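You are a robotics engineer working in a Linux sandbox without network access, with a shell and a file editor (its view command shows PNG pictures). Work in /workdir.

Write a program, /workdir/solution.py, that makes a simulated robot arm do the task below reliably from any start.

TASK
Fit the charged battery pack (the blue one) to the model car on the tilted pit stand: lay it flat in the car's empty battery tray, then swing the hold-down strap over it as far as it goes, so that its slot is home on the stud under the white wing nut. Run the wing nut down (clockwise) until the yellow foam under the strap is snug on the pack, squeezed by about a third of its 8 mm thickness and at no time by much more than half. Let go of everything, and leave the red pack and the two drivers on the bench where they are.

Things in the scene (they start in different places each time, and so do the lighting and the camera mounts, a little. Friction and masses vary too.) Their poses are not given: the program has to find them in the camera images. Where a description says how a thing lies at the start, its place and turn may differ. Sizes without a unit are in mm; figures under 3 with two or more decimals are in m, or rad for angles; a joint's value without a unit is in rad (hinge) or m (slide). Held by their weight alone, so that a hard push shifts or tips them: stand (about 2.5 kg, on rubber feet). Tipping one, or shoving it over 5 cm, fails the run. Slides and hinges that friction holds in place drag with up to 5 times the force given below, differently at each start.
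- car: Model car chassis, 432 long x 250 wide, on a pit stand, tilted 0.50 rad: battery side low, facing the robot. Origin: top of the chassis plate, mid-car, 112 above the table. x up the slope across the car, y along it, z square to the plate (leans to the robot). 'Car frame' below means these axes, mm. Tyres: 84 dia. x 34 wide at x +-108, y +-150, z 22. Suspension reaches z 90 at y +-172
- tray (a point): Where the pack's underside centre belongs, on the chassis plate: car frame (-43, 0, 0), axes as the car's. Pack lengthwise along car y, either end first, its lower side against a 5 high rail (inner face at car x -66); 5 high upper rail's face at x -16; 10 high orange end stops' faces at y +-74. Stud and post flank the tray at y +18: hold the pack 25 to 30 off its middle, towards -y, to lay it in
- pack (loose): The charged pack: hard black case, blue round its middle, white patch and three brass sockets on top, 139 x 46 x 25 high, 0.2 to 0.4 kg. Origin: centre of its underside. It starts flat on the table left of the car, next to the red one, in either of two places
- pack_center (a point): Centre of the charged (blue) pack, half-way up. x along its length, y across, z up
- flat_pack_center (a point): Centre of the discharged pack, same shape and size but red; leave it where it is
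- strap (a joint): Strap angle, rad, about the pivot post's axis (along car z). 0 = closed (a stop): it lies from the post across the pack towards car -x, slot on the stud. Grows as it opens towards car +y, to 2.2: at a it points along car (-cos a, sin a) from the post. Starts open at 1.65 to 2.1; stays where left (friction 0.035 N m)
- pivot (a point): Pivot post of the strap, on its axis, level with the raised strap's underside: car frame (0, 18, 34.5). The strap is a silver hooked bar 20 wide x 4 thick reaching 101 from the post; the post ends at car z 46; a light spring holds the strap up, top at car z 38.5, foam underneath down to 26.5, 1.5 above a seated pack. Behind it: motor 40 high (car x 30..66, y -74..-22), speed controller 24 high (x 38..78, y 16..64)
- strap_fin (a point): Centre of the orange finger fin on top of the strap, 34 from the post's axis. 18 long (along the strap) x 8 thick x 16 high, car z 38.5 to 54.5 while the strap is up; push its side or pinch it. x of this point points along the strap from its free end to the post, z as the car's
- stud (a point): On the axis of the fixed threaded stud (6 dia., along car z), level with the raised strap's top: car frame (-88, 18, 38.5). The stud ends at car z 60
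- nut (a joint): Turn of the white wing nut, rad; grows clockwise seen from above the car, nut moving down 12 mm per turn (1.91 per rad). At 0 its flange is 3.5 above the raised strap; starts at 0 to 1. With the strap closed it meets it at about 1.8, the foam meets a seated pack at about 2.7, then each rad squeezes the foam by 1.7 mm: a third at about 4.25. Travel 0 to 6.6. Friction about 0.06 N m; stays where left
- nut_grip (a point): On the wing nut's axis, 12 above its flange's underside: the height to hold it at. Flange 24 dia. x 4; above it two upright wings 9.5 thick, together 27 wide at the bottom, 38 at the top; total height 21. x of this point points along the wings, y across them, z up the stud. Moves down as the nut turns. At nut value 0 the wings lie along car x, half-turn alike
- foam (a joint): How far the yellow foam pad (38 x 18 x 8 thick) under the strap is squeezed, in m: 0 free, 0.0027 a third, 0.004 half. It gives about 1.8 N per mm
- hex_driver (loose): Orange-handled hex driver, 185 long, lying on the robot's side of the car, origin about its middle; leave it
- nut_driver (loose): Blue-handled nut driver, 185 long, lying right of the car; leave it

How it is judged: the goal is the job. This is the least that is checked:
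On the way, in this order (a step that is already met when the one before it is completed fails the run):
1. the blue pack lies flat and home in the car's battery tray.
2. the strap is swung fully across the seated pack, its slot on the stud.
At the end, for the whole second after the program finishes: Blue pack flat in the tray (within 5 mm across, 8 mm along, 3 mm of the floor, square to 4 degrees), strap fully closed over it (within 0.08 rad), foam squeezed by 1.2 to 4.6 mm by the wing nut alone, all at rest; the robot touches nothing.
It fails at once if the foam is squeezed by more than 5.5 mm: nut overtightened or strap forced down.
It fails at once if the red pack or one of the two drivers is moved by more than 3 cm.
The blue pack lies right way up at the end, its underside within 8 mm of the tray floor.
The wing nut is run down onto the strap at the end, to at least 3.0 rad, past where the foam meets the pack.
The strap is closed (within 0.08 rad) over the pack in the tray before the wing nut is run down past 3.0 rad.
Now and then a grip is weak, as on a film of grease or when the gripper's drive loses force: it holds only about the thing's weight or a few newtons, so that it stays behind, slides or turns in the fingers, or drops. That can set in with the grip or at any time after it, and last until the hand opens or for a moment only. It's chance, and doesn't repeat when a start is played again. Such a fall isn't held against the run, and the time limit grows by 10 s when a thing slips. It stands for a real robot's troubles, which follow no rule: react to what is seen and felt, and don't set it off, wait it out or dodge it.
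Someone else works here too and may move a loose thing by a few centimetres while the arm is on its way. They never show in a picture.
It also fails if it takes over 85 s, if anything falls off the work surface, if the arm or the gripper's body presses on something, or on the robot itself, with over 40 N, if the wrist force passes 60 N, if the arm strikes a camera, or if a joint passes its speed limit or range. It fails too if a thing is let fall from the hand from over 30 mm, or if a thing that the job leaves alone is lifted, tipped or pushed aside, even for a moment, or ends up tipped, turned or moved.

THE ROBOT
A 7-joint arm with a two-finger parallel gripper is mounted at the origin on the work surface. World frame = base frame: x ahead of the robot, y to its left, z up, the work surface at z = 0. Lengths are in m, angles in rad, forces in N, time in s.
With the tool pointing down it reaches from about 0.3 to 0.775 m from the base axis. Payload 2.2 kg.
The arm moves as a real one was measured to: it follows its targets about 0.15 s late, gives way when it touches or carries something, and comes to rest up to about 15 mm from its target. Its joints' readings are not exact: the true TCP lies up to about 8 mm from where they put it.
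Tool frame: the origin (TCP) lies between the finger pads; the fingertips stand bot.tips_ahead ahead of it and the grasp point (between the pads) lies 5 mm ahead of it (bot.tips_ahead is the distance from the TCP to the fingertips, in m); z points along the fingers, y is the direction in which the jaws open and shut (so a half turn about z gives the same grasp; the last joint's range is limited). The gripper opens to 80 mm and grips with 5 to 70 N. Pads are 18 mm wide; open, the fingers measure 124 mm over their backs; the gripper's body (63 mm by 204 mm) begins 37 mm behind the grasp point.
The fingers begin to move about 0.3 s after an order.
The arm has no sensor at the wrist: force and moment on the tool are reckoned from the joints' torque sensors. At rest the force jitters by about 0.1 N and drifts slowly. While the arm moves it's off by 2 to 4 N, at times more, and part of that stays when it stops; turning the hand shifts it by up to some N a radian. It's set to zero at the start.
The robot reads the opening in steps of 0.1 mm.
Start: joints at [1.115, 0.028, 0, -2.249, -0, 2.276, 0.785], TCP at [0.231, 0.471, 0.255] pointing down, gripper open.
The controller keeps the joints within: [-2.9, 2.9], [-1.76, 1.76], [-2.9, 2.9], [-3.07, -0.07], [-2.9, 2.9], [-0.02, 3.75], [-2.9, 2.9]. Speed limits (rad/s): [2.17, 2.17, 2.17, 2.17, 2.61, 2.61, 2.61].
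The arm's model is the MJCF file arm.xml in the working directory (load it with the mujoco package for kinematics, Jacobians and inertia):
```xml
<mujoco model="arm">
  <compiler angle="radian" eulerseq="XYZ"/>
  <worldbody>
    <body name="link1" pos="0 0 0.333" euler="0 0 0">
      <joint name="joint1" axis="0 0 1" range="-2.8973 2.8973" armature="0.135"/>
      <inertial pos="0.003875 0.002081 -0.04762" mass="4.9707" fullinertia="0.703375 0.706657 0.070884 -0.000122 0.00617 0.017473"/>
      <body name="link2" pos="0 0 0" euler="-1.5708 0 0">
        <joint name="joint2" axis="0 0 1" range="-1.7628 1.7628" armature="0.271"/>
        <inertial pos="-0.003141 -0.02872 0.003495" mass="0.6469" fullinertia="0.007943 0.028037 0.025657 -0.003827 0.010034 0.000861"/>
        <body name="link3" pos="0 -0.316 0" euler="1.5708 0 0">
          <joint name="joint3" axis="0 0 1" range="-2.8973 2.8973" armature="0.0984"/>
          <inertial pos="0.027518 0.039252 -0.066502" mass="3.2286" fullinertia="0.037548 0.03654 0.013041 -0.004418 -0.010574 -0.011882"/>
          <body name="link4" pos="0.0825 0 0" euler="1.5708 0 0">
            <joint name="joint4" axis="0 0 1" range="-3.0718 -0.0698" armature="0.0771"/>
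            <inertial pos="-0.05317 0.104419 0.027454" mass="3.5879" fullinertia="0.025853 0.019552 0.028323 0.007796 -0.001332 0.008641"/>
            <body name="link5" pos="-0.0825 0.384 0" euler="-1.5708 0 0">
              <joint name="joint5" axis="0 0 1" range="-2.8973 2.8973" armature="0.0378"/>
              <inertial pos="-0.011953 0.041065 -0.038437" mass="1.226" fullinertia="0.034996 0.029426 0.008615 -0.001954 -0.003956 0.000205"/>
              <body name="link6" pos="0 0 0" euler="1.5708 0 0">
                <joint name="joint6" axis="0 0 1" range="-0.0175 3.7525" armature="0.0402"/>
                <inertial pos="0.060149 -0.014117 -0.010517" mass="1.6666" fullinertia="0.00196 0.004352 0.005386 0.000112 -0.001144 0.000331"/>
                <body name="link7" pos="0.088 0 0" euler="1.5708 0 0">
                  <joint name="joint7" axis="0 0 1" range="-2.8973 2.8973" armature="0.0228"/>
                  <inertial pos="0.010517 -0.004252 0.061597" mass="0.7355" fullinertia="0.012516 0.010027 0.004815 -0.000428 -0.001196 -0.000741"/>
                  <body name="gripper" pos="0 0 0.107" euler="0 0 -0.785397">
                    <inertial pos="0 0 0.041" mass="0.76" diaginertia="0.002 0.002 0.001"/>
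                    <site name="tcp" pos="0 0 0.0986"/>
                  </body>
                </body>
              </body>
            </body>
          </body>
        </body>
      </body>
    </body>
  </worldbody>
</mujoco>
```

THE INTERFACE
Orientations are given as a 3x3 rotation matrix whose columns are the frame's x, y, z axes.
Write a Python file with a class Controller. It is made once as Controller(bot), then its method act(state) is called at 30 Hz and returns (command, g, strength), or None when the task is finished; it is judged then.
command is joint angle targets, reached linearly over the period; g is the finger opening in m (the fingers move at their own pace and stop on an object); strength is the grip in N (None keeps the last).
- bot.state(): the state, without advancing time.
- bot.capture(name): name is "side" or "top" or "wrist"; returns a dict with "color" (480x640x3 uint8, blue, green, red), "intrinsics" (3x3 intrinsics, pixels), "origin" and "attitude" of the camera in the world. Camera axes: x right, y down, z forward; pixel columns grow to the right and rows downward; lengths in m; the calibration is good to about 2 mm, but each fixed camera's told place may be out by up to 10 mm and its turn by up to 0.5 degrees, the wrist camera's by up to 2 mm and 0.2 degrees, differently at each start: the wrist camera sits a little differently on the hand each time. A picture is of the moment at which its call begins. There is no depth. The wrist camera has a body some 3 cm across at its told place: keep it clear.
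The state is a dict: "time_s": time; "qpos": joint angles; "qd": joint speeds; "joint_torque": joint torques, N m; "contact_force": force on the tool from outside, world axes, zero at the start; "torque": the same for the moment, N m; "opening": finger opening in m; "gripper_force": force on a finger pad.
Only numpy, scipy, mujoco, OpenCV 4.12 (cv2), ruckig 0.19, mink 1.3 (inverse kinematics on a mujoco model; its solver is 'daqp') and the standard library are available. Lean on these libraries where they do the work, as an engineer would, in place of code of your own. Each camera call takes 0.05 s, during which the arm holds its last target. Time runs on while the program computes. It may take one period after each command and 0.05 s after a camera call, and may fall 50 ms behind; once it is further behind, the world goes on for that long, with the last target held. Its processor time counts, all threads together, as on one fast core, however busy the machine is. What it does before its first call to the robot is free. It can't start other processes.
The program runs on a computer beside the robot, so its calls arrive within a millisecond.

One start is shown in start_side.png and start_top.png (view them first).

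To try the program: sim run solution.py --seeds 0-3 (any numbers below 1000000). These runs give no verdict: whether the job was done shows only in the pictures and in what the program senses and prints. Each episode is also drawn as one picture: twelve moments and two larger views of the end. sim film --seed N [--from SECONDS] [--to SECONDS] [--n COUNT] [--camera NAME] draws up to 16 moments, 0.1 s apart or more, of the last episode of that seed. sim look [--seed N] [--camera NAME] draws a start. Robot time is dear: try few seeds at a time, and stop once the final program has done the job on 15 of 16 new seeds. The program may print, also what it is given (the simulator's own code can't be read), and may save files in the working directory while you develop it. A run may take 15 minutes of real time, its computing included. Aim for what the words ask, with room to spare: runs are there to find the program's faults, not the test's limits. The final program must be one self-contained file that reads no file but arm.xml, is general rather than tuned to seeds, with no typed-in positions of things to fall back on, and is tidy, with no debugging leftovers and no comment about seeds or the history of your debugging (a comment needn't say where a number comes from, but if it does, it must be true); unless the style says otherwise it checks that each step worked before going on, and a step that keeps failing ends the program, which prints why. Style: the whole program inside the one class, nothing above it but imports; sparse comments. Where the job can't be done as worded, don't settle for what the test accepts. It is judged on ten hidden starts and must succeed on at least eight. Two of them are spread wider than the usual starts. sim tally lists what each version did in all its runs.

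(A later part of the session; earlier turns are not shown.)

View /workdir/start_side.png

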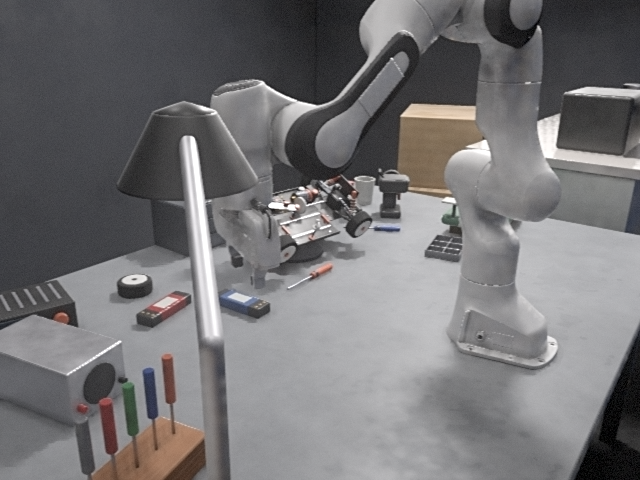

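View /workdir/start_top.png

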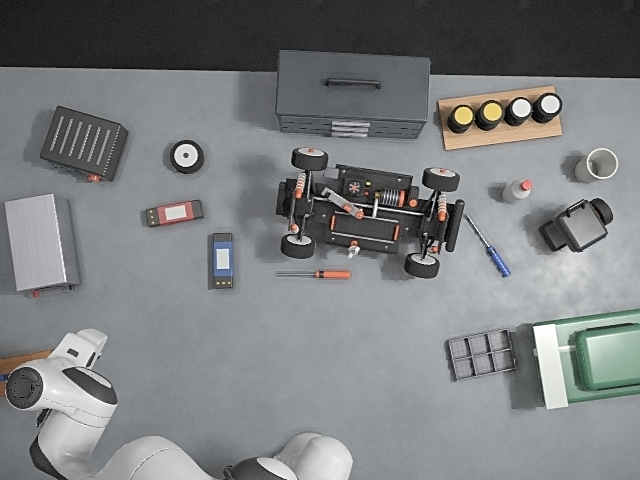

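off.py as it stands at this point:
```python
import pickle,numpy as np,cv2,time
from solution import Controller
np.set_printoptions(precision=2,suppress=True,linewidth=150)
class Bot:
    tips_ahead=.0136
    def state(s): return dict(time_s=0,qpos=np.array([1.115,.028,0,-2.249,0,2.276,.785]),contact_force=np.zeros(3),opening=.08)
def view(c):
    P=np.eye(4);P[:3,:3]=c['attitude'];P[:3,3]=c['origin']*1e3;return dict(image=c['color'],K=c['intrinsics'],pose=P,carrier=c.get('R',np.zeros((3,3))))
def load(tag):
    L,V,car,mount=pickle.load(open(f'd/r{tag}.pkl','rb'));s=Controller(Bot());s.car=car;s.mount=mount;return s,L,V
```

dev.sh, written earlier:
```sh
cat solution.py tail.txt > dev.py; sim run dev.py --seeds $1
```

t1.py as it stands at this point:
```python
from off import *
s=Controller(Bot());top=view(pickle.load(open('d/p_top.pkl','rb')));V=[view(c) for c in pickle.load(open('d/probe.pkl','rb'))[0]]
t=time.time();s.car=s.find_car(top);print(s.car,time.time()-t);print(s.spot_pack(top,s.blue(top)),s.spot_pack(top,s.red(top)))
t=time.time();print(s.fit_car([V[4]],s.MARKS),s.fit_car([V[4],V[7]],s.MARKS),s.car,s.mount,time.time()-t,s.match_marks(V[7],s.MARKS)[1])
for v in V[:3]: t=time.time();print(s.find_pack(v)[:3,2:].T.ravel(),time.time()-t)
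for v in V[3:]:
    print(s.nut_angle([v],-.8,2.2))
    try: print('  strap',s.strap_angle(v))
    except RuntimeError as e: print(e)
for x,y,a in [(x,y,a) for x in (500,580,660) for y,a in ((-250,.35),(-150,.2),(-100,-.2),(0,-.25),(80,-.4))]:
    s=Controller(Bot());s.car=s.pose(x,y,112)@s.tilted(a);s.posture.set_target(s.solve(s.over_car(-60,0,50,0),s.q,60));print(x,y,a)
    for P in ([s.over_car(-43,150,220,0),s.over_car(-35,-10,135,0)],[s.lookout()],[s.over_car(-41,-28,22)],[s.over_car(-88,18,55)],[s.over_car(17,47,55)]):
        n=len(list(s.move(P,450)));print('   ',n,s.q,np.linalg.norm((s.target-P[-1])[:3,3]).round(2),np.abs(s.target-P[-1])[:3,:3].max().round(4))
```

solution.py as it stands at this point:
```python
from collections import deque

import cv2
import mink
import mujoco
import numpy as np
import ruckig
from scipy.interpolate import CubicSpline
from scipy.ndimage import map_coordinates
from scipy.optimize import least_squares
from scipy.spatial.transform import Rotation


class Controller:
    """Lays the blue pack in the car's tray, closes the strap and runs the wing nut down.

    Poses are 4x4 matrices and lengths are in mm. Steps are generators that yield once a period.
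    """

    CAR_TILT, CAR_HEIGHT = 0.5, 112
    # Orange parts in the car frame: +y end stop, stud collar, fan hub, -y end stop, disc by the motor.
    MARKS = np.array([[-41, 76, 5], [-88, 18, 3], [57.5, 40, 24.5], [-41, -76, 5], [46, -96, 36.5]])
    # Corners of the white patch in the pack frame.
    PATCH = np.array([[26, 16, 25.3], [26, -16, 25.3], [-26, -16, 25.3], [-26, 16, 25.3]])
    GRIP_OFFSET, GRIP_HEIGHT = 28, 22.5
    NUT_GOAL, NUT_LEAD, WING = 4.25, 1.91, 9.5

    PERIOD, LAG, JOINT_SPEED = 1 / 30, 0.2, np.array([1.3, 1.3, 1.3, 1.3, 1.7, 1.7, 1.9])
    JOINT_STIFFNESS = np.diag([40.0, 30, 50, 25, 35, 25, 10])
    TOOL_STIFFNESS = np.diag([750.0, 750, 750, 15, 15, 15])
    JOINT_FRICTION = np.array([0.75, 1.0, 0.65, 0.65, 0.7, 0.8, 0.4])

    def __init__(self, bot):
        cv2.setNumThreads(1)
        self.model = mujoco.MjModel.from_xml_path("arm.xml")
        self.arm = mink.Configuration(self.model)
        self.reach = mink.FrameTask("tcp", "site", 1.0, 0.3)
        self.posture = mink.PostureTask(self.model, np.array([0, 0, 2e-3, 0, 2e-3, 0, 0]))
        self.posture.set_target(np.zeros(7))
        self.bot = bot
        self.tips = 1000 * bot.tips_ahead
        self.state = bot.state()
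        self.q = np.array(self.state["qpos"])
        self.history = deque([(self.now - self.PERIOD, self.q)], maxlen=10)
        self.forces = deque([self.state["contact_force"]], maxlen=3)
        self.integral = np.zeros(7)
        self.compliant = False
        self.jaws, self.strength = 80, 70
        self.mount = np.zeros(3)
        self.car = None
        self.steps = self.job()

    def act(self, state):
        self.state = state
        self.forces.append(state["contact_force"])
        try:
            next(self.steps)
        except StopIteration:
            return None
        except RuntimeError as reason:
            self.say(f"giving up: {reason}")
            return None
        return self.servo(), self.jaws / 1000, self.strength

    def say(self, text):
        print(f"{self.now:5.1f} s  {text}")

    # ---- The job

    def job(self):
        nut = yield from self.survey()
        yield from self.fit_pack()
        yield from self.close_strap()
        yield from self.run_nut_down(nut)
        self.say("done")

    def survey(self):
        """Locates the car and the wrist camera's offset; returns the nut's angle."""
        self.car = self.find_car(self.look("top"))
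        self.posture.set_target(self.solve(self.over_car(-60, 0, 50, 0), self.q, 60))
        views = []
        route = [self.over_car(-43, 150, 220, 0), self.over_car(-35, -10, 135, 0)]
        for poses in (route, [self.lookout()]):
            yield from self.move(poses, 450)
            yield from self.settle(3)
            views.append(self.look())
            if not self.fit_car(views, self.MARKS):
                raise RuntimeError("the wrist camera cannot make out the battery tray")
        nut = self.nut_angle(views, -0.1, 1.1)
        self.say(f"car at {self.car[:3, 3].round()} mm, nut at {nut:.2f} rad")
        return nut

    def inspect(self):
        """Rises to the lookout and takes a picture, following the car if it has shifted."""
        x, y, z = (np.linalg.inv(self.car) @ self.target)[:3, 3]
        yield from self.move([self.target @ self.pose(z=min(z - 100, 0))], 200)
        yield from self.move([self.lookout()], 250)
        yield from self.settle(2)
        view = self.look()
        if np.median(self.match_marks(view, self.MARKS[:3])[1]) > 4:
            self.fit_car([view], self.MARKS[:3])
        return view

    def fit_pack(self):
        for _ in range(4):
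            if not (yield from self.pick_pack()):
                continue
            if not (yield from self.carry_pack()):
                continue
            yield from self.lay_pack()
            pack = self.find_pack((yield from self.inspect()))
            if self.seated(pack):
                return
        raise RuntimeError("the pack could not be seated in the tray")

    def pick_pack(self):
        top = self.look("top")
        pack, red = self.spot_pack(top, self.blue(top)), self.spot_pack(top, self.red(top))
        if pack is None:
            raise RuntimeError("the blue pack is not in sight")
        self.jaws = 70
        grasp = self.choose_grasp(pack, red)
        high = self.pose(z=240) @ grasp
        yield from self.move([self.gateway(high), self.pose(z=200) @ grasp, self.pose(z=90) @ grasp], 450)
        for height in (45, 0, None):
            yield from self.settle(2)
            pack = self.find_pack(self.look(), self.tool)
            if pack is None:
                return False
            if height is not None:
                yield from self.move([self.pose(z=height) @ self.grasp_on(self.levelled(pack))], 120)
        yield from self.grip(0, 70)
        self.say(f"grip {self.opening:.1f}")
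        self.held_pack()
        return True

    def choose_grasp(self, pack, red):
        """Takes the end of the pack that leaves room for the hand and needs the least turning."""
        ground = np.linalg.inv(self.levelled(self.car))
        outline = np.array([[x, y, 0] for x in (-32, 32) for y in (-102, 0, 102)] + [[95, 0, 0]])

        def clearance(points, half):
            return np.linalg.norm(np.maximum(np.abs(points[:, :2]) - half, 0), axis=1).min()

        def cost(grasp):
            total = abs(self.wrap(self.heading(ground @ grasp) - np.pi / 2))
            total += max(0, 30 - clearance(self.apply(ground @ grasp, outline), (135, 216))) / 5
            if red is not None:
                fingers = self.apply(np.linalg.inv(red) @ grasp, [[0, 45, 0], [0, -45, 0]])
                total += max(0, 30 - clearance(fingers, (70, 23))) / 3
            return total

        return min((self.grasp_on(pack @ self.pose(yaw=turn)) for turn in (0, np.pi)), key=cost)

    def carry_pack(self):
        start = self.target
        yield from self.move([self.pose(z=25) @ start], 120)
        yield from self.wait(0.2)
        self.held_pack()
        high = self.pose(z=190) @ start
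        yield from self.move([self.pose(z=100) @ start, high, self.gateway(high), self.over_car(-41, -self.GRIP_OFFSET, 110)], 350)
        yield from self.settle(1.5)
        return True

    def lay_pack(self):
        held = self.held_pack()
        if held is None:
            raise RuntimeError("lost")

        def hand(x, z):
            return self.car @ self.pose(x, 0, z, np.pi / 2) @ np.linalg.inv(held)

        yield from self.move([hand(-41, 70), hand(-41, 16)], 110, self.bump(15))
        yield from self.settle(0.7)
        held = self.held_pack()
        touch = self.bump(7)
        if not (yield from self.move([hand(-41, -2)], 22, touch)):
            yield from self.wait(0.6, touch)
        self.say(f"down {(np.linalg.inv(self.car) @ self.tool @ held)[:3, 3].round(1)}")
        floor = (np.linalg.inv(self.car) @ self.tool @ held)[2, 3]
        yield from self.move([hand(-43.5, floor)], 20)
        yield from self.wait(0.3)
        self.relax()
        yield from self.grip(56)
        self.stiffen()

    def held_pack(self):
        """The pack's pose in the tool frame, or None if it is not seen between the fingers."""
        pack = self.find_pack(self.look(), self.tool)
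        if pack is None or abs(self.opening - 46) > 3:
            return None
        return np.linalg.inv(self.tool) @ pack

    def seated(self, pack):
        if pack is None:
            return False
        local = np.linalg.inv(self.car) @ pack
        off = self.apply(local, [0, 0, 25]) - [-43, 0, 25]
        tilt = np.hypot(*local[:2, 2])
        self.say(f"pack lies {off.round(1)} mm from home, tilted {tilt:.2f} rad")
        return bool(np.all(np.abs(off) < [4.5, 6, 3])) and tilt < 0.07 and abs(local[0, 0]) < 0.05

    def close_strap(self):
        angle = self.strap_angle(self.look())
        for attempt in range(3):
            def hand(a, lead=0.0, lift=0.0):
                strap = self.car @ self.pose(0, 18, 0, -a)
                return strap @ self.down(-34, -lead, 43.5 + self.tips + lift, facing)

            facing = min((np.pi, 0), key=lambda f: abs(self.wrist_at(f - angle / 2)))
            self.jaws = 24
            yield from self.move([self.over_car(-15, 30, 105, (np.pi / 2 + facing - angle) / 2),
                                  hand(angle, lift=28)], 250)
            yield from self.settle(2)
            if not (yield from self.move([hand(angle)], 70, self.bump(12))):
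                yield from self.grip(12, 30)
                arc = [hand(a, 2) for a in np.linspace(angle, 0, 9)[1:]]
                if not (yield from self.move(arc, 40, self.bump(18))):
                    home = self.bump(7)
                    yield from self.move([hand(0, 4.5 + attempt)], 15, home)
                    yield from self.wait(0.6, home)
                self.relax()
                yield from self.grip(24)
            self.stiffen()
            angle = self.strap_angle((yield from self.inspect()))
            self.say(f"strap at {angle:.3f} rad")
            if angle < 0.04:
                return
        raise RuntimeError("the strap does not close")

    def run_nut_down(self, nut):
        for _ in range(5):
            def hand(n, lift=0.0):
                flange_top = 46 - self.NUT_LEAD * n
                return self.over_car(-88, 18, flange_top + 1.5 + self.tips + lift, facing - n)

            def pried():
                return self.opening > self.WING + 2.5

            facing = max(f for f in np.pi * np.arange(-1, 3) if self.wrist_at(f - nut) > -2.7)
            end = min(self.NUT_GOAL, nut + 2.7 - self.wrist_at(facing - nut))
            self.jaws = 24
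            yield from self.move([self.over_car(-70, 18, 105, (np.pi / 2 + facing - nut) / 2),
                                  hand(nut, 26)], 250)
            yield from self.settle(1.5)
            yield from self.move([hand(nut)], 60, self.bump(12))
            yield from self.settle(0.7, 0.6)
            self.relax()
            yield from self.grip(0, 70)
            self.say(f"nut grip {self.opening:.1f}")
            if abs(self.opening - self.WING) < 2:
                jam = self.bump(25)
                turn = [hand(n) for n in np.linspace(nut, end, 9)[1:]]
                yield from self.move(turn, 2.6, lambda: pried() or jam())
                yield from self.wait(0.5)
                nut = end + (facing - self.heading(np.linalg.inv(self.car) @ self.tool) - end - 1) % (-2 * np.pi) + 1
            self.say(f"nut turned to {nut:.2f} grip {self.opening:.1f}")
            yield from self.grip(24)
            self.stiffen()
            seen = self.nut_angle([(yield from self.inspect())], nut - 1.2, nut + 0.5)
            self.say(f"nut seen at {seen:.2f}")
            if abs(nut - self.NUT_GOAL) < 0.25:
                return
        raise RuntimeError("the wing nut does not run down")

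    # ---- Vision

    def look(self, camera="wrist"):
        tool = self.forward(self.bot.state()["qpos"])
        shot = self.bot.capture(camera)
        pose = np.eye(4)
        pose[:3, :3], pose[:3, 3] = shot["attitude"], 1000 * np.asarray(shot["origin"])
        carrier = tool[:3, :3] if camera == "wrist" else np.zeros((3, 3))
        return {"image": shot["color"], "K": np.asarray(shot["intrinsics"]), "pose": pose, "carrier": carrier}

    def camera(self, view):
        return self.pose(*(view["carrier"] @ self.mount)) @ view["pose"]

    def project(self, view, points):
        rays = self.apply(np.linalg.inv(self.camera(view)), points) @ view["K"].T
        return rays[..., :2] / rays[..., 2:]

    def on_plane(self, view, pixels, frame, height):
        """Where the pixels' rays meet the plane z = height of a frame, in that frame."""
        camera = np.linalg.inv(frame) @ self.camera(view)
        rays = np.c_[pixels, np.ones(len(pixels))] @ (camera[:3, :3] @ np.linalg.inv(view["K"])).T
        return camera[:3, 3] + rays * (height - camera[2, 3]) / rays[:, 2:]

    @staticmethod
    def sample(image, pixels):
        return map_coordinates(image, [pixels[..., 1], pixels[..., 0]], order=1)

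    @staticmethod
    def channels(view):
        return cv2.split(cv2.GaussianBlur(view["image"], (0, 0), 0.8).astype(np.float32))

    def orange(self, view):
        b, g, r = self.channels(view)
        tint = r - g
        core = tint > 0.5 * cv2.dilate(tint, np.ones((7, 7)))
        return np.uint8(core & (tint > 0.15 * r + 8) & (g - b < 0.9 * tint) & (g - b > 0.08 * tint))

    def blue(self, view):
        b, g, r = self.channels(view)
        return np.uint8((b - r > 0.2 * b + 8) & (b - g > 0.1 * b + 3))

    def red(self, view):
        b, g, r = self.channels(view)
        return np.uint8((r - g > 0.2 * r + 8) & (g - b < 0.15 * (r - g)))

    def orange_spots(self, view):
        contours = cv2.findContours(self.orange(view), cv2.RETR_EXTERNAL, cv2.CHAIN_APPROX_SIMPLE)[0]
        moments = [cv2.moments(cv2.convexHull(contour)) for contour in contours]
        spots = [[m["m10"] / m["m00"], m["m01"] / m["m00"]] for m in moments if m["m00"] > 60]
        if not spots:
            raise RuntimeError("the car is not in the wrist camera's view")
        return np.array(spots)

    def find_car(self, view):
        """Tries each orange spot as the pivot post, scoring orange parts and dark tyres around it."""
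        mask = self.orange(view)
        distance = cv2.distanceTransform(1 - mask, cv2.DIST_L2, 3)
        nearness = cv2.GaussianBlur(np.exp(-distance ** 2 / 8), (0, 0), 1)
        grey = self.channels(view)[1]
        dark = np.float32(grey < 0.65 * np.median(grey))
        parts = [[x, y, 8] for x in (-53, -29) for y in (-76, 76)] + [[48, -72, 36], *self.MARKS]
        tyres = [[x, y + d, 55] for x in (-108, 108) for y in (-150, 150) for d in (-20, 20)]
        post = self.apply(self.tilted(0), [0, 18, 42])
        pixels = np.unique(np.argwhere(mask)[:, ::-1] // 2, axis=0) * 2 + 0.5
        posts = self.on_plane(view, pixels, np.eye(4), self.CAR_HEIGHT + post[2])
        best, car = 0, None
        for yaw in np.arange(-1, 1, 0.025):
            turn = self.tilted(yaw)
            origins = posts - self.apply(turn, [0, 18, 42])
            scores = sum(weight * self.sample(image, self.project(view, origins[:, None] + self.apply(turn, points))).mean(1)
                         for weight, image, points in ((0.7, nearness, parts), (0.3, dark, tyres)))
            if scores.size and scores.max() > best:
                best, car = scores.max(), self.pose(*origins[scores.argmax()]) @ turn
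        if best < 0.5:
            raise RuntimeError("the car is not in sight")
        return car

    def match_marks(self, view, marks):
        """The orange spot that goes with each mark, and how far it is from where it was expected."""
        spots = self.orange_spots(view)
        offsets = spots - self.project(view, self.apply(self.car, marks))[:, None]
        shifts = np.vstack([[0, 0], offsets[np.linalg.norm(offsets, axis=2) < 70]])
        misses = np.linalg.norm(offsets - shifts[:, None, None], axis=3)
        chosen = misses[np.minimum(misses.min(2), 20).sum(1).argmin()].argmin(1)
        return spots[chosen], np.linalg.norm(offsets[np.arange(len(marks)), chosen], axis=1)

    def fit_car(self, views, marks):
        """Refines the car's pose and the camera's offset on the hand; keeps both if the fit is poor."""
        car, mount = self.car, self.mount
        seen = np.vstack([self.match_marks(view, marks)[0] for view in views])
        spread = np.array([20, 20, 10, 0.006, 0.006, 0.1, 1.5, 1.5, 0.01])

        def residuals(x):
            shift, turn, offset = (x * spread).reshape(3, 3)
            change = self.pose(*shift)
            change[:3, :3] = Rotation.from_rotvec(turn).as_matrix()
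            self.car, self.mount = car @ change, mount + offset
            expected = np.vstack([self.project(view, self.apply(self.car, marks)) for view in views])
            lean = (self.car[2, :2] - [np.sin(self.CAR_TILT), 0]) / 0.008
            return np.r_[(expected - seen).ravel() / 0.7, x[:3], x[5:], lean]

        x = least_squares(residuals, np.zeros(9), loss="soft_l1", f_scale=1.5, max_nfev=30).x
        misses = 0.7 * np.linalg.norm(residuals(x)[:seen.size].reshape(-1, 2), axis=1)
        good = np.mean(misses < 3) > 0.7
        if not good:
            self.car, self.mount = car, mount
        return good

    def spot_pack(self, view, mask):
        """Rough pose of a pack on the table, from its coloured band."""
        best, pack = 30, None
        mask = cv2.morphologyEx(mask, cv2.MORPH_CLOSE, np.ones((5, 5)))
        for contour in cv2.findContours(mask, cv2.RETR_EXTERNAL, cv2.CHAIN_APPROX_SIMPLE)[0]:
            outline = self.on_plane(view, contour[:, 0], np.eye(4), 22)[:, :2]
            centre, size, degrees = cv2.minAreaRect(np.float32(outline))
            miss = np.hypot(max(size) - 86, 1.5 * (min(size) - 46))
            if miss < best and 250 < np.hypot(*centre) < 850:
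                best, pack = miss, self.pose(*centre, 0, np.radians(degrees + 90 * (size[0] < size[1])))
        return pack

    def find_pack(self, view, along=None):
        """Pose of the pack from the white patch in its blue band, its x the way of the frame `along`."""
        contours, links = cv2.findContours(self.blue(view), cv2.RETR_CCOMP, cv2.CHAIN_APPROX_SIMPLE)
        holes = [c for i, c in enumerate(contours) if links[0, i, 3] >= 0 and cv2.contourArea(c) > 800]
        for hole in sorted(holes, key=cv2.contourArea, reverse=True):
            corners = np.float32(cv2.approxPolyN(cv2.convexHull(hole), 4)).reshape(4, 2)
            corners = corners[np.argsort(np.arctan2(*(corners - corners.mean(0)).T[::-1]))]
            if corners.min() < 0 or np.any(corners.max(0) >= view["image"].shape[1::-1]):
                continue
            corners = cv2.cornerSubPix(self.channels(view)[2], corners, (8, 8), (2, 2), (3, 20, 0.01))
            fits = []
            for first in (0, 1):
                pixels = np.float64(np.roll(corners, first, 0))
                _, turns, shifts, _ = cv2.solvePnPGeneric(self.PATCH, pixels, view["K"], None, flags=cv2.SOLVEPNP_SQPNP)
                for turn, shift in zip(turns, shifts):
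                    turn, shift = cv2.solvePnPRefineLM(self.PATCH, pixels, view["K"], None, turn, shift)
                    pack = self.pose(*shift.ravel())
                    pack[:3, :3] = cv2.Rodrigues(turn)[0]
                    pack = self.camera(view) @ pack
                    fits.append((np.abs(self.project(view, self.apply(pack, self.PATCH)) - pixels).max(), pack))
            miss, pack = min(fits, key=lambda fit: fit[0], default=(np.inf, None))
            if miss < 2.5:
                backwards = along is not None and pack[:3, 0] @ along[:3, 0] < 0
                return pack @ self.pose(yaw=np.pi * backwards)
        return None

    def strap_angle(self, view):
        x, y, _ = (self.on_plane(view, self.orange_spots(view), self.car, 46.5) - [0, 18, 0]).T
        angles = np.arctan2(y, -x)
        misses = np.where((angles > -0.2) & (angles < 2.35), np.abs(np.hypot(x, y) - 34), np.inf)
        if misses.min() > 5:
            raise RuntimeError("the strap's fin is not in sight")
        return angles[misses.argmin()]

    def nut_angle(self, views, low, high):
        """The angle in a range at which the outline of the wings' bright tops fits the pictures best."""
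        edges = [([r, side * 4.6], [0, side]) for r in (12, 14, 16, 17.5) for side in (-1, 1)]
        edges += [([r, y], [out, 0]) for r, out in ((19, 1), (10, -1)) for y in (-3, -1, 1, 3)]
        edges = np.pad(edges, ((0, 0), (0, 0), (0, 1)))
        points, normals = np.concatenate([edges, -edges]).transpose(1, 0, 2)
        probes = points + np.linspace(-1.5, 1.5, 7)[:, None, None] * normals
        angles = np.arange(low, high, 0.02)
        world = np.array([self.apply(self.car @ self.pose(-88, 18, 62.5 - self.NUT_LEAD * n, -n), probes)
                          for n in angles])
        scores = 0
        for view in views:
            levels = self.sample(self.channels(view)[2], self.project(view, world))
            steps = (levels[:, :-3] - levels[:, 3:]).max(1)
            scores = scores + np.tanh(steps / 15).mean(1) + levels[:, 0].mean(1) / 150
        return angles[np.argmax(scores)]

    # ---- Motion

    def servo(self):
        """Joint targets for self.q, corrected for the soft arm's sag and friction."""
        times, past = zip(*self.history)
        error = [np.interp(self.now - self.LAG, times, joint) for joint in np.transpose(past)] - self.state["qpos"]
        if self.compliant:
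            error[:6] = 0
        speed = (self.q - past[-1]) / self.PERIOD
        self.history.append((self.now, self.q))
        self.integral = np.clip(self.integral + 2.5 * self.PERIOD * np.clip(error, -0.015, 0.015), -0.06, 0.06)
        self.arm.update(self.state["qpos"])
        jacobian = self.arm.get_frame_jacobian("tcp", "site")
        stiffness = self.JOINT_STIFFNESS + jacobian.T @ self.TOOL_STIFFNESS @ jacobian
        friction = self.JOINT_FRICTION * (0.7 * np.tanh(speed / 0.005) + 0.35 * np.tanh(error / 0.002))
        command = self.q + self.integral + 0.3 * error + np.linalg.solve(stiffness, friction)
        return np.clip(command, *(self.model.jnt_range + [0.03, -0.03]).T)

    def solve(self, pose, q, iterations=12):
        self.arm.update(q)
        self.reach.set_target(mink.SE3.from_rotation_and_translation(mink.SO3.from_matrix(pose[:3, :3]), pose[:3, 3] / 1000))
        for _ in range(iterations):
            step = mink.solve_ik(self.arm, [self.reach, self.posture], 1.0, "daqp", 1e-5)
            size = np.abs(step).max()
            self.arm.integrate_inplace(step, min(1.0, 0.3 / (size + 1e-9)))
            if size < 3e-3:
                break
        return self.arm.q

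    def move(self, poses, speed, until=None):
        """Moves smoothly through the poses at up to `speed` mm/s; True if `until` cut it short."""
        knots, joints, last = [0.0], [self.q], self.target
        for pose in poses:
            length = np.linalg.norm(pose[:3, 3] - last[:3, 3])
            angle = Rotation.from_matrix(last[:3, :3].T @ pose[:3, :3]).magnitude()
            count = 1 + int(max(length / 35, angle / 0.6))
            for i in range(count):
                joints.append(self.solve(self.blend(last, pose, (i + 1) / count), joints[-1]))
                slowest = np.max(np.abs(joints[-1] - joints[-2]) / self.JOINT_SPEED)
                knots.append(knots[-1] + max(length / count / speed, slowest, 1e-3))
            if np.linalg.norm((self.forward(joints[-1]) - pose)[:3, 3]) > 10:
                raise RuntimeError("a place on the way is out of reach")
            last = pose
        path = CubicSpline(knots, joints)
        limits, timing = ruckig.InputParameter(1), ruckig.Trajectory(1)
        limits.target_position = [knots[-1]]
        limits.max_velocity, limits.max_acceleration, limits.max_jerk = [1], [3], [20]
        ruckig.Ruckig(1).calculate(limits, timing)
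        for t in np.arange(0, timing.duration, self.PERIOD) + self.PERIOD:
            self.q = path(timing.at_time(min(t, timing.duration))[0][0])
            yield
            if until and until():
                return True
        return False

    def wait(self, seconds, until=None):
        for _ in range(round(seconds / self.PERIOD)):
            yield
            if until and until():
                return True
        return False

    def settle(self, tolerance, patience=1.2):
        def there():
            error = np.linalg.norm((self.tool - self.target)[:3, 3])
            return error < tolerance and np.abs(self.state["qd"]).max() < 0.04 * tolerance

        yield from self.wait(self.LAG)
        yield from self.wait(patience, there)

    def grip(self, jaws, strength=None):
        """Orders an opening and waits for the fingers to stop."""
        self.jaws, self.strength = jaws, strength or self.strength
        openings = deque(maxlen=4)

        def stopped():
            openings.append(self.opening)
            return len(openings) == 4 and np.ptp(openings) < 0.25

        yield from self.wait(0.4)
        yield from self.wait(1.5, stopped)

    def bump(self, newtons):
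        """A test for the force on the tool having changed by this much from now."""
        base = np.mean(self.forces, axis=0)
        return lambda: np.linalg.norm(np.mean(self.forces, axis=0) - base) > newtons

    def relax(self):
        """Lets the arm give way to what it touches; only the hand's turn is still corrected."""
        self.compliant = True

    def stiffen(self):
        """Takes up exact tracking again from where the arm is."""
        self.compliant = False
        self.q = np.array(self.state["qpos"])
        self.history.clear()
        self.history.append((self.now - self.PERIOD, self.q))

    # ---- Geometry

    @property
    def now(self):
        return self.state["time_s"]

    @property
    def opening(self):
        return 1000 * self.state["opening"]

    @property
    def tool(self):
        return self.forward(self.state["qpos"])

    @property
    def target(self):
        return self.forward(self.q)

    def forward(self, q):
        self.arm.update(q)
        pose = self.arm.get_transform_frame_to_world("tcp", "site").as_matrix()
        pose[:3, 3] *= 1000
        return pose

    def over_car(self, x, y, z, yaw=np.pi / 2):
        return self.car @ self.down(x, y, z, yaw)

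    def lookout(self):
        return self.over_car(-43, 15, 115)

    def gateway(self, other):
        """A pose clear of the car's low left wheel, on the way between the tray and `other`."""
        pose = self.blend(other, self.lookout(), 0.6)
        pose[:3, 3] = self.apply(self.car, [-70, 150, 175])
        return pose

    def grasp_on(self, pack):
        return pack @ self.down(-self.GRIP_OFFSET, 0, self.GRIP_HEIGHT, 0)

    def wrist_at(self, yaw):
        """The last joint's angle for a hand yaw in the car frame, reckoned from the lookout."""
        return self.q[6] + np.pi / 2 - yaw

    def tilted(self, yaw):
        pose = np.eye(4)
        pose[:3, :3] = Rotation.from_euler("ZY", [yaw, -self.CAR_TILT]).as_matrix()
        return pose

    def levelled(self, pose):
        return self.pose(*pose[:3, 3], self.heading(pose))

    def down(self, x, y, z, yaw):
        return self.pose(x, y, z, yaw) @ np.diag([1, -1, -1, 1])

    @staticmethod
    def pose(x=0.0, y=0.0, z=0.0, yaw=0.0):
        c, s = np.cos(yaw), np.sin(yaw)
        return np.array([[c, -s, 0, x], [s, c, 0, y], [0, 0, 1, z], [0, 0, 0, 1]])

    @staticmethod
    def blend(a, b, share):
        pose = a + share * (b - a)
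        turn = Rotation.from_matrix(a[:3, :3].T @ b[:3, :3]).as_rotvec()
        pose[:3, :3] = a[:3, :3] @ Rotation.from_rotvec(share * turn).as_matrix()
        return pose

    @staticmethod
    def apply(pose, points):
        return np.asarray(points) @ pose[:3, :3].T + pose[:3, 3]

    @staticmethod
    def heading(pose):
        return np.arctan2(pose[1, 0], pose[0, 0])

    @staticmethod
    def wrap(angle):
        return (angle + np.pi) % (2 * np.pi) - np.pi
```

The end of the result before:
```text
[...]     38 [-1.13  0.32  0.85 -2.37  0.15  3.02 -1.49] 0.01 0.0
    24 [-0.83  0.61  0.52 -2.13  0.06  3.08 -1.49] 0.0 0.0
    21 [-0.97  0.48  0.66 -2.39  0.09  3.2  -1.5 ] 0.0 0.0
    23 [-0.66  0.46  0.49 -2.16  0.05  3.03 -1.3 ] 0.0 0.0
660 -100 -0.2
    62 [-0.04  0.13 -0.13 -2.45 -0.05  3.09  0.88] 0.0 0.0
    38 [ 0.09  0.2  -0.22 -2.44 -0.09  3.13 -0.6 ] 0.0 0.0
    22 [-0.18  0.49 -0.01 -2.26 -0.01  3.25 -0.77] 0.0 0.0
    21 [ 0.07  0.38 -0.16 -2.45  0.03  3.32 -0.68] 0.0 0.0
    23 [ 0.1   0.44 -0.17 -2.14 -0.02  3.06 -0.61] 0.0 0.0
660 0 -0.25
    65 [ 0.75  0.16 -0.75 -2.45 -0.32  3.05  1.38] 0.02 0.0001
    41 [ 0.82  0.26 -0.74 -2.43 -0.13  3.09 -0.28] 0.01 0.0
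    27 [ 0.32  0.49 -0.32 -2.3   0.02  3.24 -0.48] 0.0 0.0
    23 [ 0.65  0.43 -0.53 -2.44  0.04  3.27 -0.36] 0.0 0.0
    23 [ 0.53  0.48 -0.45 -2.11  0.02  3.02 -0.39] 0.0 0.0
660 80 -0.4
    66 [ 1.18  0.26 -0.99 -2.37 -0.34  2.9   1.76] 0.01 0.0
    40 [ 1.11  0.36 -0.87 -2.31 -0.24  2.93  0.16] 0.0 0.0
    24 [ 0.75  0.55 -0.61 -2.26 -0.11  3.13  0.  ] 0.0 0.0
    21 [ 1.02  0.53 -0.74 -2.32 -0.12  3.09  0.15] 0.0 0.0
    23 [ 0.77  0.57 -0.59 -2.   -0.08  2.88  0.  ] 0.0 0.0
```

```bash
cd /workdir; python - <<'E'
s=open('solution.py').read()
s=s.replace("""np.array([0, 0, 2e-3, 0, 2e-3, 0, 0]))
        self.posture.set_target(np.zeros(7))
""","""np.array([1e-3, 0, 2e-3, 0, 1.5e-3, 0, 0]))
""")
s=s.replace("""        self.posture.set_target(self.solve(self.over_car(-60, 0, 50, 0), self.q, 60))
""","""        self.stance = self.choose_stance()
""")
s=s.replace("""    def move(self, poses""",'''    def choose_stance(self):
        """Joint angles over the tray, elbow swung so that the work there keeps off the singularities."""
        work = [self.lookout(), self.over_car(-41, -28, 22), self.over_car(-88, 18, 55), self.over_car(15, 47, 57)]
        bearing = np.arctan2(self.car[1, 3], self.car[0, 3])
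        options = []
        for swing in (-1.3, -0.9, -0.45, 0, 0.45, 0.9, 1.3):
            for roll in (-1, -0.5, 0, 0.5, 1):
                guess = np.array([bearing - swing, 0.3, swing, -2.5, roll, 3.0, -0.8 - roll])
                self.posture.set_target(guess)
                stance = self.solve(self.over_car(-50, 0, 55), guess, 25)
                self.posture.set_target(stance)
                joints = np.array([self.solve(pose, stance) for pose in work])
                margin = np.abs(joints[..., None] - self.model.jnt_range).min()
                cost = np.linalg.norm(np.ptp(joints, axis=0)) + 10 * max(0, 0.25 - margin)
                options.append((cost + 0.3 * abs(stance[6] + 0.6) + 0.2 * abs(stance[2]), stance))
        return min(options, key=lambda option: option[0])[1]

    def move(self, poses''')
s=s.replace("""            corners = cv2.cornerSubPix(self.channels(view)[2], corners, (8, 8), (2, 2), (3, 20, 0.01))
""","""            corners = self.sharpen(self.channels(view)[2], corners)
""")
s=s.replace("""    def strap_angle(""",'''    def sharpen(self, image, corners):
        """Sub-pixel corners of a bright quadrangle, from lines fitted to its edges."""
        across, lines = np.arange(-6, 6.1, 0.5), []
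        for a, b in zip(corners, np.roll(corners, -1, 0)):
            outward = np.array([b[1] - a[1], a[0] - b[0]]) / np.linalg.norm(b - a)
            stations = a + np.linspace(0.12, 0.88, 20)[:, None] * (b - a)
            falls = -np.gradient(self.sample(image, stations[:, None] + across[:, None] * outward), axis=1)
            weights = np.maximum(falls - 0.4 * falls.max(1, keepdims=True), 1e-6)
            edge = stations + (weights @ across / weights.sum(1))[:, None] * outward
            dx, dy, x, y = cv2.fitLine(np.float32(edge), cv2.DIST_HUBER, 0, 0.01, 0.01).ravel()
            lines.append([dy, -dx, dx * y - dy * x])
        crossings = np.cross(np.roll(lines, 1, 0), lines)
        return crossings[:, :2] / crossings[:, 2:]

    def strap_angle(''')
open('solution.py','w').write(s)
E
cat > t1.py <<'E'
from off import *
s=Controller(Bot());top=view(pickle.load(open('d/p_top.pkl','rb')));V=[view(c) for c in pickle.load(open('d/probe.pkl','rb'))[0]]
s.car=s.find_car(top);s.fit_car([V[4]],s.MARKS),s.fit_car([V[4],V[7]],s.MARKS)
for v in V[:3]: print(s.find_pack(v)[:3,2:].T.ravel())
z=[]
for v in V[3:]:
    g=np.stack(np.meshgrid(np.arange(-30,30,.16),-np.arange(-30,30,.16),[0]),-1)[:,:,0]+[-88,18,61.3]
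    im=cv2.remap(v['image'],np.float32(s.project(v,s.apply(s.car,g))),None,cv2.INTER_CUBIC)
    for r in (3,10,19): cv2.circle(im,(187,187),int(r/.16),(0,200,0))
    z.append(im)
cv2.imwrite('m2.png',np.vstack([np.hstack(z[:4]),np.hstack(z[4:])]))
for x,y,a in [(x,y,a) for x in (500,580,660) for y,a in ((-250,.35),(-150,.2),(-100,-.2),(0,-.25),(80,-.4))]:
    s=Controller(Bot());s.car=s.pose(x,y,112)@s.tilted(a);t=time.time();s.q=s.choose_stance();s.posture.set_target(s.q);print(x,y,a,time.time()-t)
    for P in ([s.over_car(-35,-10,135,0)],[s.lookout()],[s.over_car(-41,-28,22)],[s.over_car(-88,18,55)]):
        n=len(list(s.move(P,450)));print('   ',n,s.q)
E
python t1.py
```

View /workdir/m2.png

```text
[  0.03   0.04   1.   362.99 306.2   -9.47]
[  0.02   0.03   1.   362.44 307.21  -5.64]
[  0.07   0.06   1.   363.76 304.34 -15.72]
500 -250 0.35 0.2695329189300537
    38 [-2.3   0.93  1.52 -2.46 -0.9   2.55  0.29]
    38 [-2.3   0.98  1.48 -2.52 -1.05  2.57 -1.18]
    24 [-1.91  0.97  1.13 -2.3  -1.09  2.74 -1.17]
    20 [-2.12  0.85  1.18 -2.52 -1.07  2.84 -1.22]
500 -150 0.2 0.28084731101989746
    39 [-2.35  0.81  1.64 -2.7  -1.16  2.71  0.83]
    38 [-2.28  0.73  1.57 -2.73 -1.27  2.82 -0.61]
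    33 [-1.5   0.53  0.81 -2.5  -1.18  3.19 -0.62]
    22 [-1.54  0.32  0.82 -2.78 -0.89  3.37 -0.87]
500 -100 -0.2 0.27882885932922363
    43 [-1.58 -0.23  1.09 -2.57 -2.05  3.51  2.69]
    38 [-1.55 -0.14  1.16 -2.57 -2.13  3.38  1.25]
    30 [-1.49  0.47  1.   -2.49 -2.05  2.93  0.79]
    22 [-1.5   0.27  1.12 -2.63 -2.25  2.99  1.19]
500 0 -0.25 0.30199456214904785
    30 [ 0.09 -0.3  -0.22 -2.87 -1.1   3.01  1.97]
    36 [ 0.01 -0.18 -0.08 -2.8  -1.29  3.04  0.65]
    32 [-0.19  0.2   0.01 -2.47 -2.23  3.09  1.51]
    20 [-0.06  0.08  0.03 -2.63 -2.09  3.02  1.5 ]
500 80 -0.4 0.26489877700805664
    33 [ 0.3  -0.25 -0.07 -2.78 -1.01  2.78  2.33]
    38 [ 0.31 -0.13 -0.04 -2.71 -1.1   2.8   0.9 ]
    26 [ 0.12  0.16 -0.05 -2.56 -1.71  2.93  1.35]
    20 [ 0.26  0.1   0.01 -2.63 -1.54  2.84  1.36]
580 -250 0.35 0.21237421035766602
    38 [-2.    0.94  1.4  -2.26 -0.91  2.54  0.37]
    38 [-2.    0.97  1.38 -2.31 -1.04  2.58 -1.1 ]
    23 [-1.7   1.09  1.13 -2.07 -1.12  2.65 -1.1 ]
    21 [-1.88  0.96  1.15 -2.31 -1.14  2.75 -1.08]
580 -150 0.2 0.23727035522460938
    36 [-1.99  0.72  1.46 -2.48 -1.07  2.76  0.87]
    38 [-1.91  0.67  1.38 -2.51 -1.17  2.84 -0.58]
    26 [-1.49  0.8   0.96 -2.25 -1.33  2.92 -0.5 ]
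    20 [-1.55  0.61  0.94 -2.45 -1.49  3.07 -0.29]
580 -100 -0.2 0.2826724052429199
    37 [ 0.08 -0.06 -0.32 -2.7  -0.27  3.15  1.01]
    34 [ 0.08  0.03 -0.33 -2.66 -0.65  3.2  -0.18]
    24 [-0.12  0.37 -0.2  -2.5  -0.48  3.39 -0.38]
    24 [ 0.25  0.27 -0.41 -2.7  -0.22  3.46 -0.48]
580 0 -0.25 0.28229737281799316
    44 [ 1.8   0.77 -1.58 -2.58  1.43  2.66  0.14]
    39 [ 1.74  0.7  -1.44 -2.54  1.43  2.77 -1.39]
    28 [ 1.26  0.78 -1.08 -2.35  1.8   2.79 -1.8 ]
    20 [ 1.46  0.68 -1.08 -2.46  1.8   2.92 -1.7 ]
580 80 -0.4 0.2119607925415039
    41 [ 1.94  0.84 -1.52 -2.53  1.15  2.68  0.74]
    38 [ 1.84  0.74 -1.38 -2.48  1.04  2.79 -0.72]
    27 [ 1.35  0.72 -0.95 -2.36  1.41  2.99 -1.15]
    21 [ 1.61  0.73 -1.04 -2.44  1.25  2.98 -0.84]
660 -250 0.35 0.18280386924743652
    38 [-1.73  1.    1.32 -2.02 -0.93  2.49  0.42]
    38 [-1.74  1.03  1.3  -2.08 -1.03  2.53 -1.06]
    22 [-1.5   1.22  1.14 -1.8  -1.13  2.54 -1.09]
    22 [-1.67  1.08  1.14 -2.08 -1.16  2.65 -1.03]
660 -150 0.2 0.21333527565002441
    37 [-1.67  0.77  1.29 -2.24 -1.05  2.71  0.9 ]
    38 [-1.61  0.77  1.24 -2.26 -1.16  2.75 -0.55]
    23 [-1.37  1.01  1.02 -2.   -1.32  2.74 -0.54]
    20 [-1.46  0.83  1.01 -2.23 -1.42  2.86 -0.37]
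660 -100 -0.2 0.23757052421569824
    38 [-0.07  0.13 -0.1  -2.45 -0.08  3.09  0.9 ]
    37 [-0.02  0.2  -0.13 -2.43 -0.25  3.13 -0.48]
    22 [-0.2   0.49 -0.02 -2.26 -0.16  3.25 -0.64]
    22 [ 0.08  0.38 -0.2  -2.45 -0.1   3.32 -0.57]
660 0 -0.25 0.2240736484527588
    41 [ 0.54  0.14 -0.56 -2.44 -0.47  3.03  1.5 ]
    38 [ 0.55  0.22 -0.52 -2.41 -0.5   3.06  0.01]
    23 [ 0.28  0.49 -0.34 -2.29 -0.28  3.24 -0.23]
    24 [ 0.64  0.43 -0.57 -2.43 -0.25  3.27 -0.11]
660 80 -0.4 0.20569705963134766
    41 [ 1.53  0.56 -1.24 -2.34  0.61  2.86  1.06]
    38 [ 1.41  0.57 -1.1  -2.29  0.53  2.89 -0.4 ]
    25 [ 0.98  0.67 -0.73 -2.2   0.79  3.06 -0.71]
    21 [ 1.24  0.68 -0.85 -2.27  0.74  3.03 -0.52]
```

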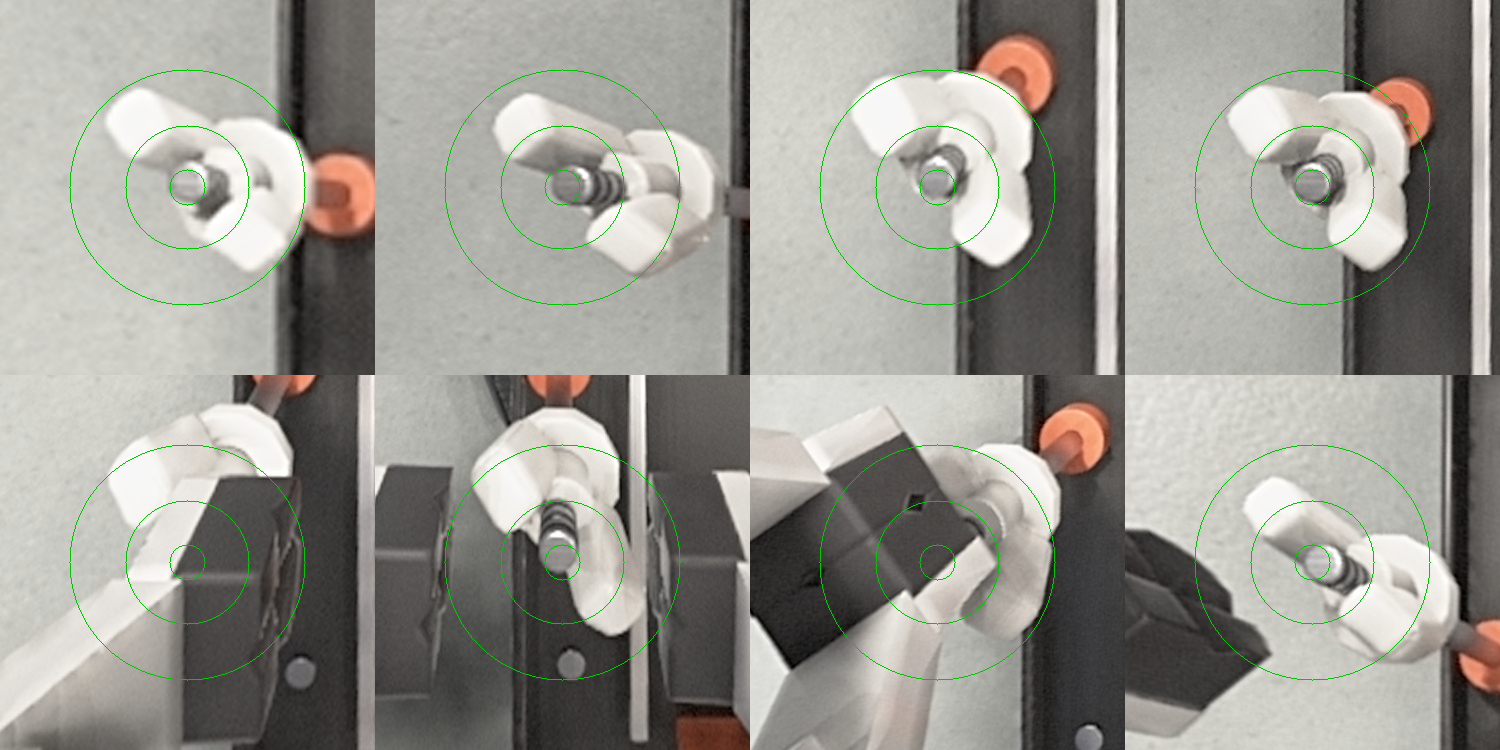

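```bash
cd /workdir; cat > ed.py <<'E'
class Ed:
    def __enter__(s): s.s=open('solution.py').read();return s
    def __call__(s,a,b): assert s.s.count(a)==1,(s.s.count(a),a);s.s=s.s.replace(a,b)
    def fn(s,name,new):
        import re
        m=re.search(r'    def %s\(.*?(?=\n    (def |@|# ----))'%name,s.s,re.S);s.s=s.s[:m.start()]+new.lstrip('\n')+s.s[m.end()+(not new):]
    def __exit__(s,e,*a):
        if e is None: open('solution.py','w').write(s.s)
E
python - <<'E'
from ed import Ed
with Ed() as r:
    r("[[26, 16, 25.3], [26, -16, 25.3], [-26, -16, 25.3], [-26, 16, 25.3]]","[[25, 15, 25.3], [25, -15, 25.3], [-25, -15, 25.3], [-25, 15, 25.3]]")
    r("""        probes = points +""","""        points[:, 2] = 62.7 - 0.4 * (np.abs(points[:, 0]) - 9.5)
        probes = points +""")
    r("(12, 14, 16, 17.5)","(11, 13, 15, 16.5)");r("((19, 1), (10, -1))","((18, 1), (9.5, -1))");r("62.5 - self.NUT_LEAD","-self.NUT_LEAD")
    r('''    def move(self, poses, speed, until=None):
        """Moves smoothly through the poses at up to `speed` mm/s; True if `until` cut it short."""
'''+r.s.split('cut it short."""\n')[1].split("        limits, timing")[0],'''    def plan(self, poses, speed, stance):
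        """A joint path through the poses, timed for full speed, changing over to `stance` if given."""
        stations, lengths = [self.target], []
        for pose in poses:
            last = stations[-1]
            length = np.linalg.norm(pose[:3, 3] - last[:3, 3])
            angle = Rotation.from_matrix(last[:3, :3].T @ pose[:3, :3]).magnitude()
            count = 1 + int(max(length / 40, angle / 0.6))
            stations += [self.blend(last, pose, (i + 1) / count) for i in range(count)]
            lengths += [length / count + 1e-3] * count
        if stance is not None:
            self.posture.set_target(stance)
            goal = self.solve(poses[-1], stance, 40)
        knots, joints = [0.0], [self.q]
        for pose, length, share in zip(stations[1:], lengths, np.cumsum(lengths) / sum(lengths)):
            if stance is not None:
                self.posture.set_target(self.q + share * (goal - self.q))
            joints.append(self.solve(pose, joints[-1]))
            slowest = np.max(np.abs(joints[-1] - joints[-2]) / self.JOINT_SPEED)
            knots.append(knots[-1] + max(length / speed, slowest, 1e-3))
            if np.linalg.norm((self.forward(joints[-1]) - pose)[:3, 3]) > 10:
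                raise RuntimeError("a place on the way is out of reach")
        if stance is not None:
            self.posture.set_target(stance)
        return CubicSpline(knots, joints, bc_type="natural")

    def move(self, poses, speed, until=None, stance=None):
        """Moves smoothly through the poses at up to `speed` mm/s; True if `until` cut it short."""
        path = self.plan(poses, speed, stance)
''')
    r("[knots[-1]]\n","[path.x[-1]]\n")
    r("self.move(poses, 450)","self.move(poses, 450, stance=self.stance)")
    r("self.pose(z=90) @ grasp], 450)","self.pose(z=90) @ grasp], 450, stance=self.bench_stance(grasp))")
    r("110)], 350)","110)], 350, stance=self.stance)")
    r("""            total += max(0, 30 - clearance(self""","""            total += 100 * (abs(self.bench_stance(grasp)[6]) > 2.7)
            total += max(0, 30 - clearance(self""")
    r("    def plan(",'''    def bench_stance(self, grasp):
        """Rough joint angles, elbow upright, for a grasp on the table."""
        bearing, lengthwise = np.arctan2(grasp[1, 3], grasp[0, 3]), self.heading(self.car) + np.pi / 2
        yaw = lengthwise + self.wrap(self.heading(grasp) - lengthwise)
        return np.array([bearing, 0.3, 0, -2.2, 0, 2.5, np.pi / 4 + bearing - yaw])

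    def plan(''')
    r.fn('wrist_at','''
    def wrist_at(self, x, y, yaw):
        """The last joint's angle for working at a place on the car with this hand yaw."""
        return self.solve(self.over_car(x, y, 58), self.stance)[6] + np.pi / 2 - yaw
''')
    r("self.wrist_at(f - angle / 2)","self.wrist_at(-20, 40, f - angle / 2)");r("self.wrist_at(f - nut)","self.wrist_at(-88, 18, f - nut)");r("self.wrist_at(facing - nut)","self.wrist_at(-88, 18, facing - nut)")
E
cat > t1.py <<'E'
from off import *
s=Controller(Bot());top=view(pickle.load(open('d/p_top.pkl','rb')));V=[view(c) for c in pickle.load(open('d/probe.pkl','rb'))[0]]
s.car=s.find_car(top);s.fit_car([V[4]],s.MARKS),s.fit_car([V[4],V[7]],s.MARKS)
for v in V[:3]: print(s.find_pack(v)[:3,2:].T.ravel())
print(np.array([s.nut_angle([v],-.8,2.2) for v in V[3:]]))
for x,y,a in [(x,y,a) for x in (520,580,660) for y,a in ((-250,.35),(-150,.2),(-100,-.2),(0,-.25),(80,-.4))]:
    s=Controller(Bot());s.car=s.pose(x,y,112)@s.tilted(a);st=s.choose_stance();g=s.grasp_on(s.pose(450,350,0,np.random.rand()*3));h=s.pose(z=240)@g;N=[];Q=[]
    for P,k in (([s.over_car(-43,150,220,0),s.over_car(-35,-10,135,0)],st),([s.lookout()],st),([s.gateway(h),s.pose(z=200)@g,s.pose(z=20)@g],s.bench_stance(g)),([s.pose(z=190)@g,s.gateway(h),s.lookout()],st)):
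        N.append(len(list(s.move(P,450,stance=k))));Q.append(s.q)
    print(x,y,a,N,Q[1],Q[3]-Q[1],Q[2])
E
python t1.py; bash dev.sh 0
```

```text
[ -0.01   0.     1.   368.04 309.53   3.17]
[ -0.01   0.     1.   366.98 309.97   2.02]
[ -0.02  -0.01   1.   369.67 308.54   5.46]
[0.78 0.8  0.8  0.82 0.9  0.84 2.1  0.88]
520 -250 0.35 [110, 33, 107, 102] [-2.21  0.9   1.44 -2.48 -0.96  2.63 -1.21] [ 0.04 -0.32 -0.01 -0.06  0.59  0.2  -0.41] [ 0.61  0.6   0.01 -2.06 -0.01  2.65 -1.45]
520 -150 0.2 [78, 40, 74, 73] [-1.44 -0.23  1.16 -2.66  1.36  2.72 -2.46] [ 0.  0. -0. -0. -0.  0.  0.] [ 0.61  0.59  0.01 -2.07 -0.01  2.66 -1.31]
520 -100 -0.2 [62, 32, 65, 76] [-0.51 -0.11  0.19 -2.83 -0.76  3.25 -0.13] [-0. -0.  0. -0.  0.  0. -0.] [ 0.61  0.6   0.01 -2.05 -0.01  2.65 -1.46]
520 0 -0.25 [50, 36, 55, 54] [-0.01 -0.13 -0.06 -2.74 -1.25  3.04  0.62] [-0.02 -0.    0.02 -0.    0.    0.   -0.  ] [ 0.6   0.55  0.01 -2.15 -0.01  2.7  -0.57]
520 80 -0.4 [51, 38, 64, 64] [ 0.28 -0.08 -0.02 -2.65 -1.09  2.8   0.87] [ 0.  0. -0.  0. -0. -0.  0.] [ 0.61  0.6   0.01 -2.05 -0.01  2.65 -1.5 ]
580 -250 0.35 [110, 37, 103, 103] [-2.    0.96  1.37 -2.32 -1.02  2.59 -1.11] [ 0.03 -0.14 -0.04 -0.02  0.19  0.1  -0.11] [ 0.62  0.52  0.01 -2.21 -0.01  2.73  0.19]
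580 -150 0.2 [96, 31, 98, 93] [-1.89  0.6   1.36 -2.52 -1.07  2.9  -0.64] [ 0.07 -0.23 -0.   -0.08  0.63  0.16 -0.46] [ 0.6   0.54  0.01 -2.16 -0.01  2.7  -0.44]
580 -100 -0.2 [60, 34, 54, 53] [ 0.11  0.03 -0.36 -2.66 -0.64  3.2  -0.19] [ 0.  0. -0. -0.  0.  0. -0.] [ 0.65  0.51 -0.   -2.22  0.    2.73  0.6 ]
580 0 -0.25 [53, 60, 67, 74] [ 1.63  0.26 -1.38 -2.66  0.56  3.15 -0.79] [ 0.   -0.   -0.01 -0.   -0.04  0.    0.03] [ 0.63  0.55 -0.01 -2.15  0.01  2.7  -0.54]
580 80 -0.4 [55, 60, 57, 60] [ 1.8   0.57 -1.35 -2.53  0.73  2.92 -0.5 ] [ 0.04  0.15 -0.02  0.04  0.28 -0.11 -0.2 ] [ 0.69  0.51 -0.01 -2.22  0.01  2.73  1.09]
660 -250 0.35 [108, 38, 99, 97] [-1.74  1.04  1.31 -2.08 -1.05  2.52 -1.05] [ 0.02 -0.06 -0.03 -0.01  0.07  0.04 -0.03] [ 0.61  0.54  0.01 -2.18 -0.01  2.71 -0.23]
660 -150 0.2 [105, 37, 88, 84] [-1.61  0.78  1.25 -2.26 -1.18  2.74 -0.54] [ 0.03 -0.06 -0.04 -0.01  0.08  0.05 -0.04] [ 0.6   0.54  0.01 -2.17 -0.02  2.71 -0.35]
660 -100 -0.2 [62, 37, 56, 55] [-0.    0.2  -0.14 -2.44 -0.23  3.13 -0.49] [ 0.01  0.   -0.01 -0.    0.01  0.   -0.01] [ 0.64  0.51  0.   -2.22 -0.    2.73  0.53]
660 0 -0.25 [56, 39, 49, 49] [ 0.57  0.22 -0.55 -2.41 -0.48  3.07 -0.  ] [ 0.01  0.   -0.01 -0.    0.01  0.   -0.01] [ 0.64  0.52 -0.01 -2.2   0.01  2.73  0.13]
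660 80 -0.4 [57, 39, 48, 47] [ 1.41  0.57 -1.1  -2.29  0.54  2.89 -0.41] [ 0.01  0.01 -0.01  0.    0.03 -0.01 -0.02] [ 0.65  0.52 -0.01 -2.21  0.01  2.73  0.31]
seed 0: ran (11.64 s, 0.34 s of it while the program computed)
  peaks (forces smoothed over 0.04 s; joint_speed as a share of its limit): {'wrist_N': 6.12, 'joint_speed': 0.74}
  printed:
    tag 65382
      3.3 s    fit True [ 577.46 -216.01  114.27] yaw -0.21 mount [ 0.02 -0.04  0.  ] miss [0.79 0.42 0.05 1.4  0.57] q [-0.62  0.03  0.32 -2.57  0.58  3.09  0.12]
      4.7 s    fit True [ 576.88 -214.04  113.54] yaw -0.21 mount [-1.19 -1.88  0.  ] miss [0.87 0.32 0.64 1.56 0.53 0.32 0.37 0.57 1.98 3.25] q [-1.01  0.11  0.67 -2.6   0.08  3.19 -1.  ]
      4.7 s  car at [ 577. -214.  114.] mm, nut at 0.80 rad
     10.2 s  giving up: the blue pack is not in sight
seed 0 drawn, picture: /workdir/pics/film_3_0.png
1 run
```

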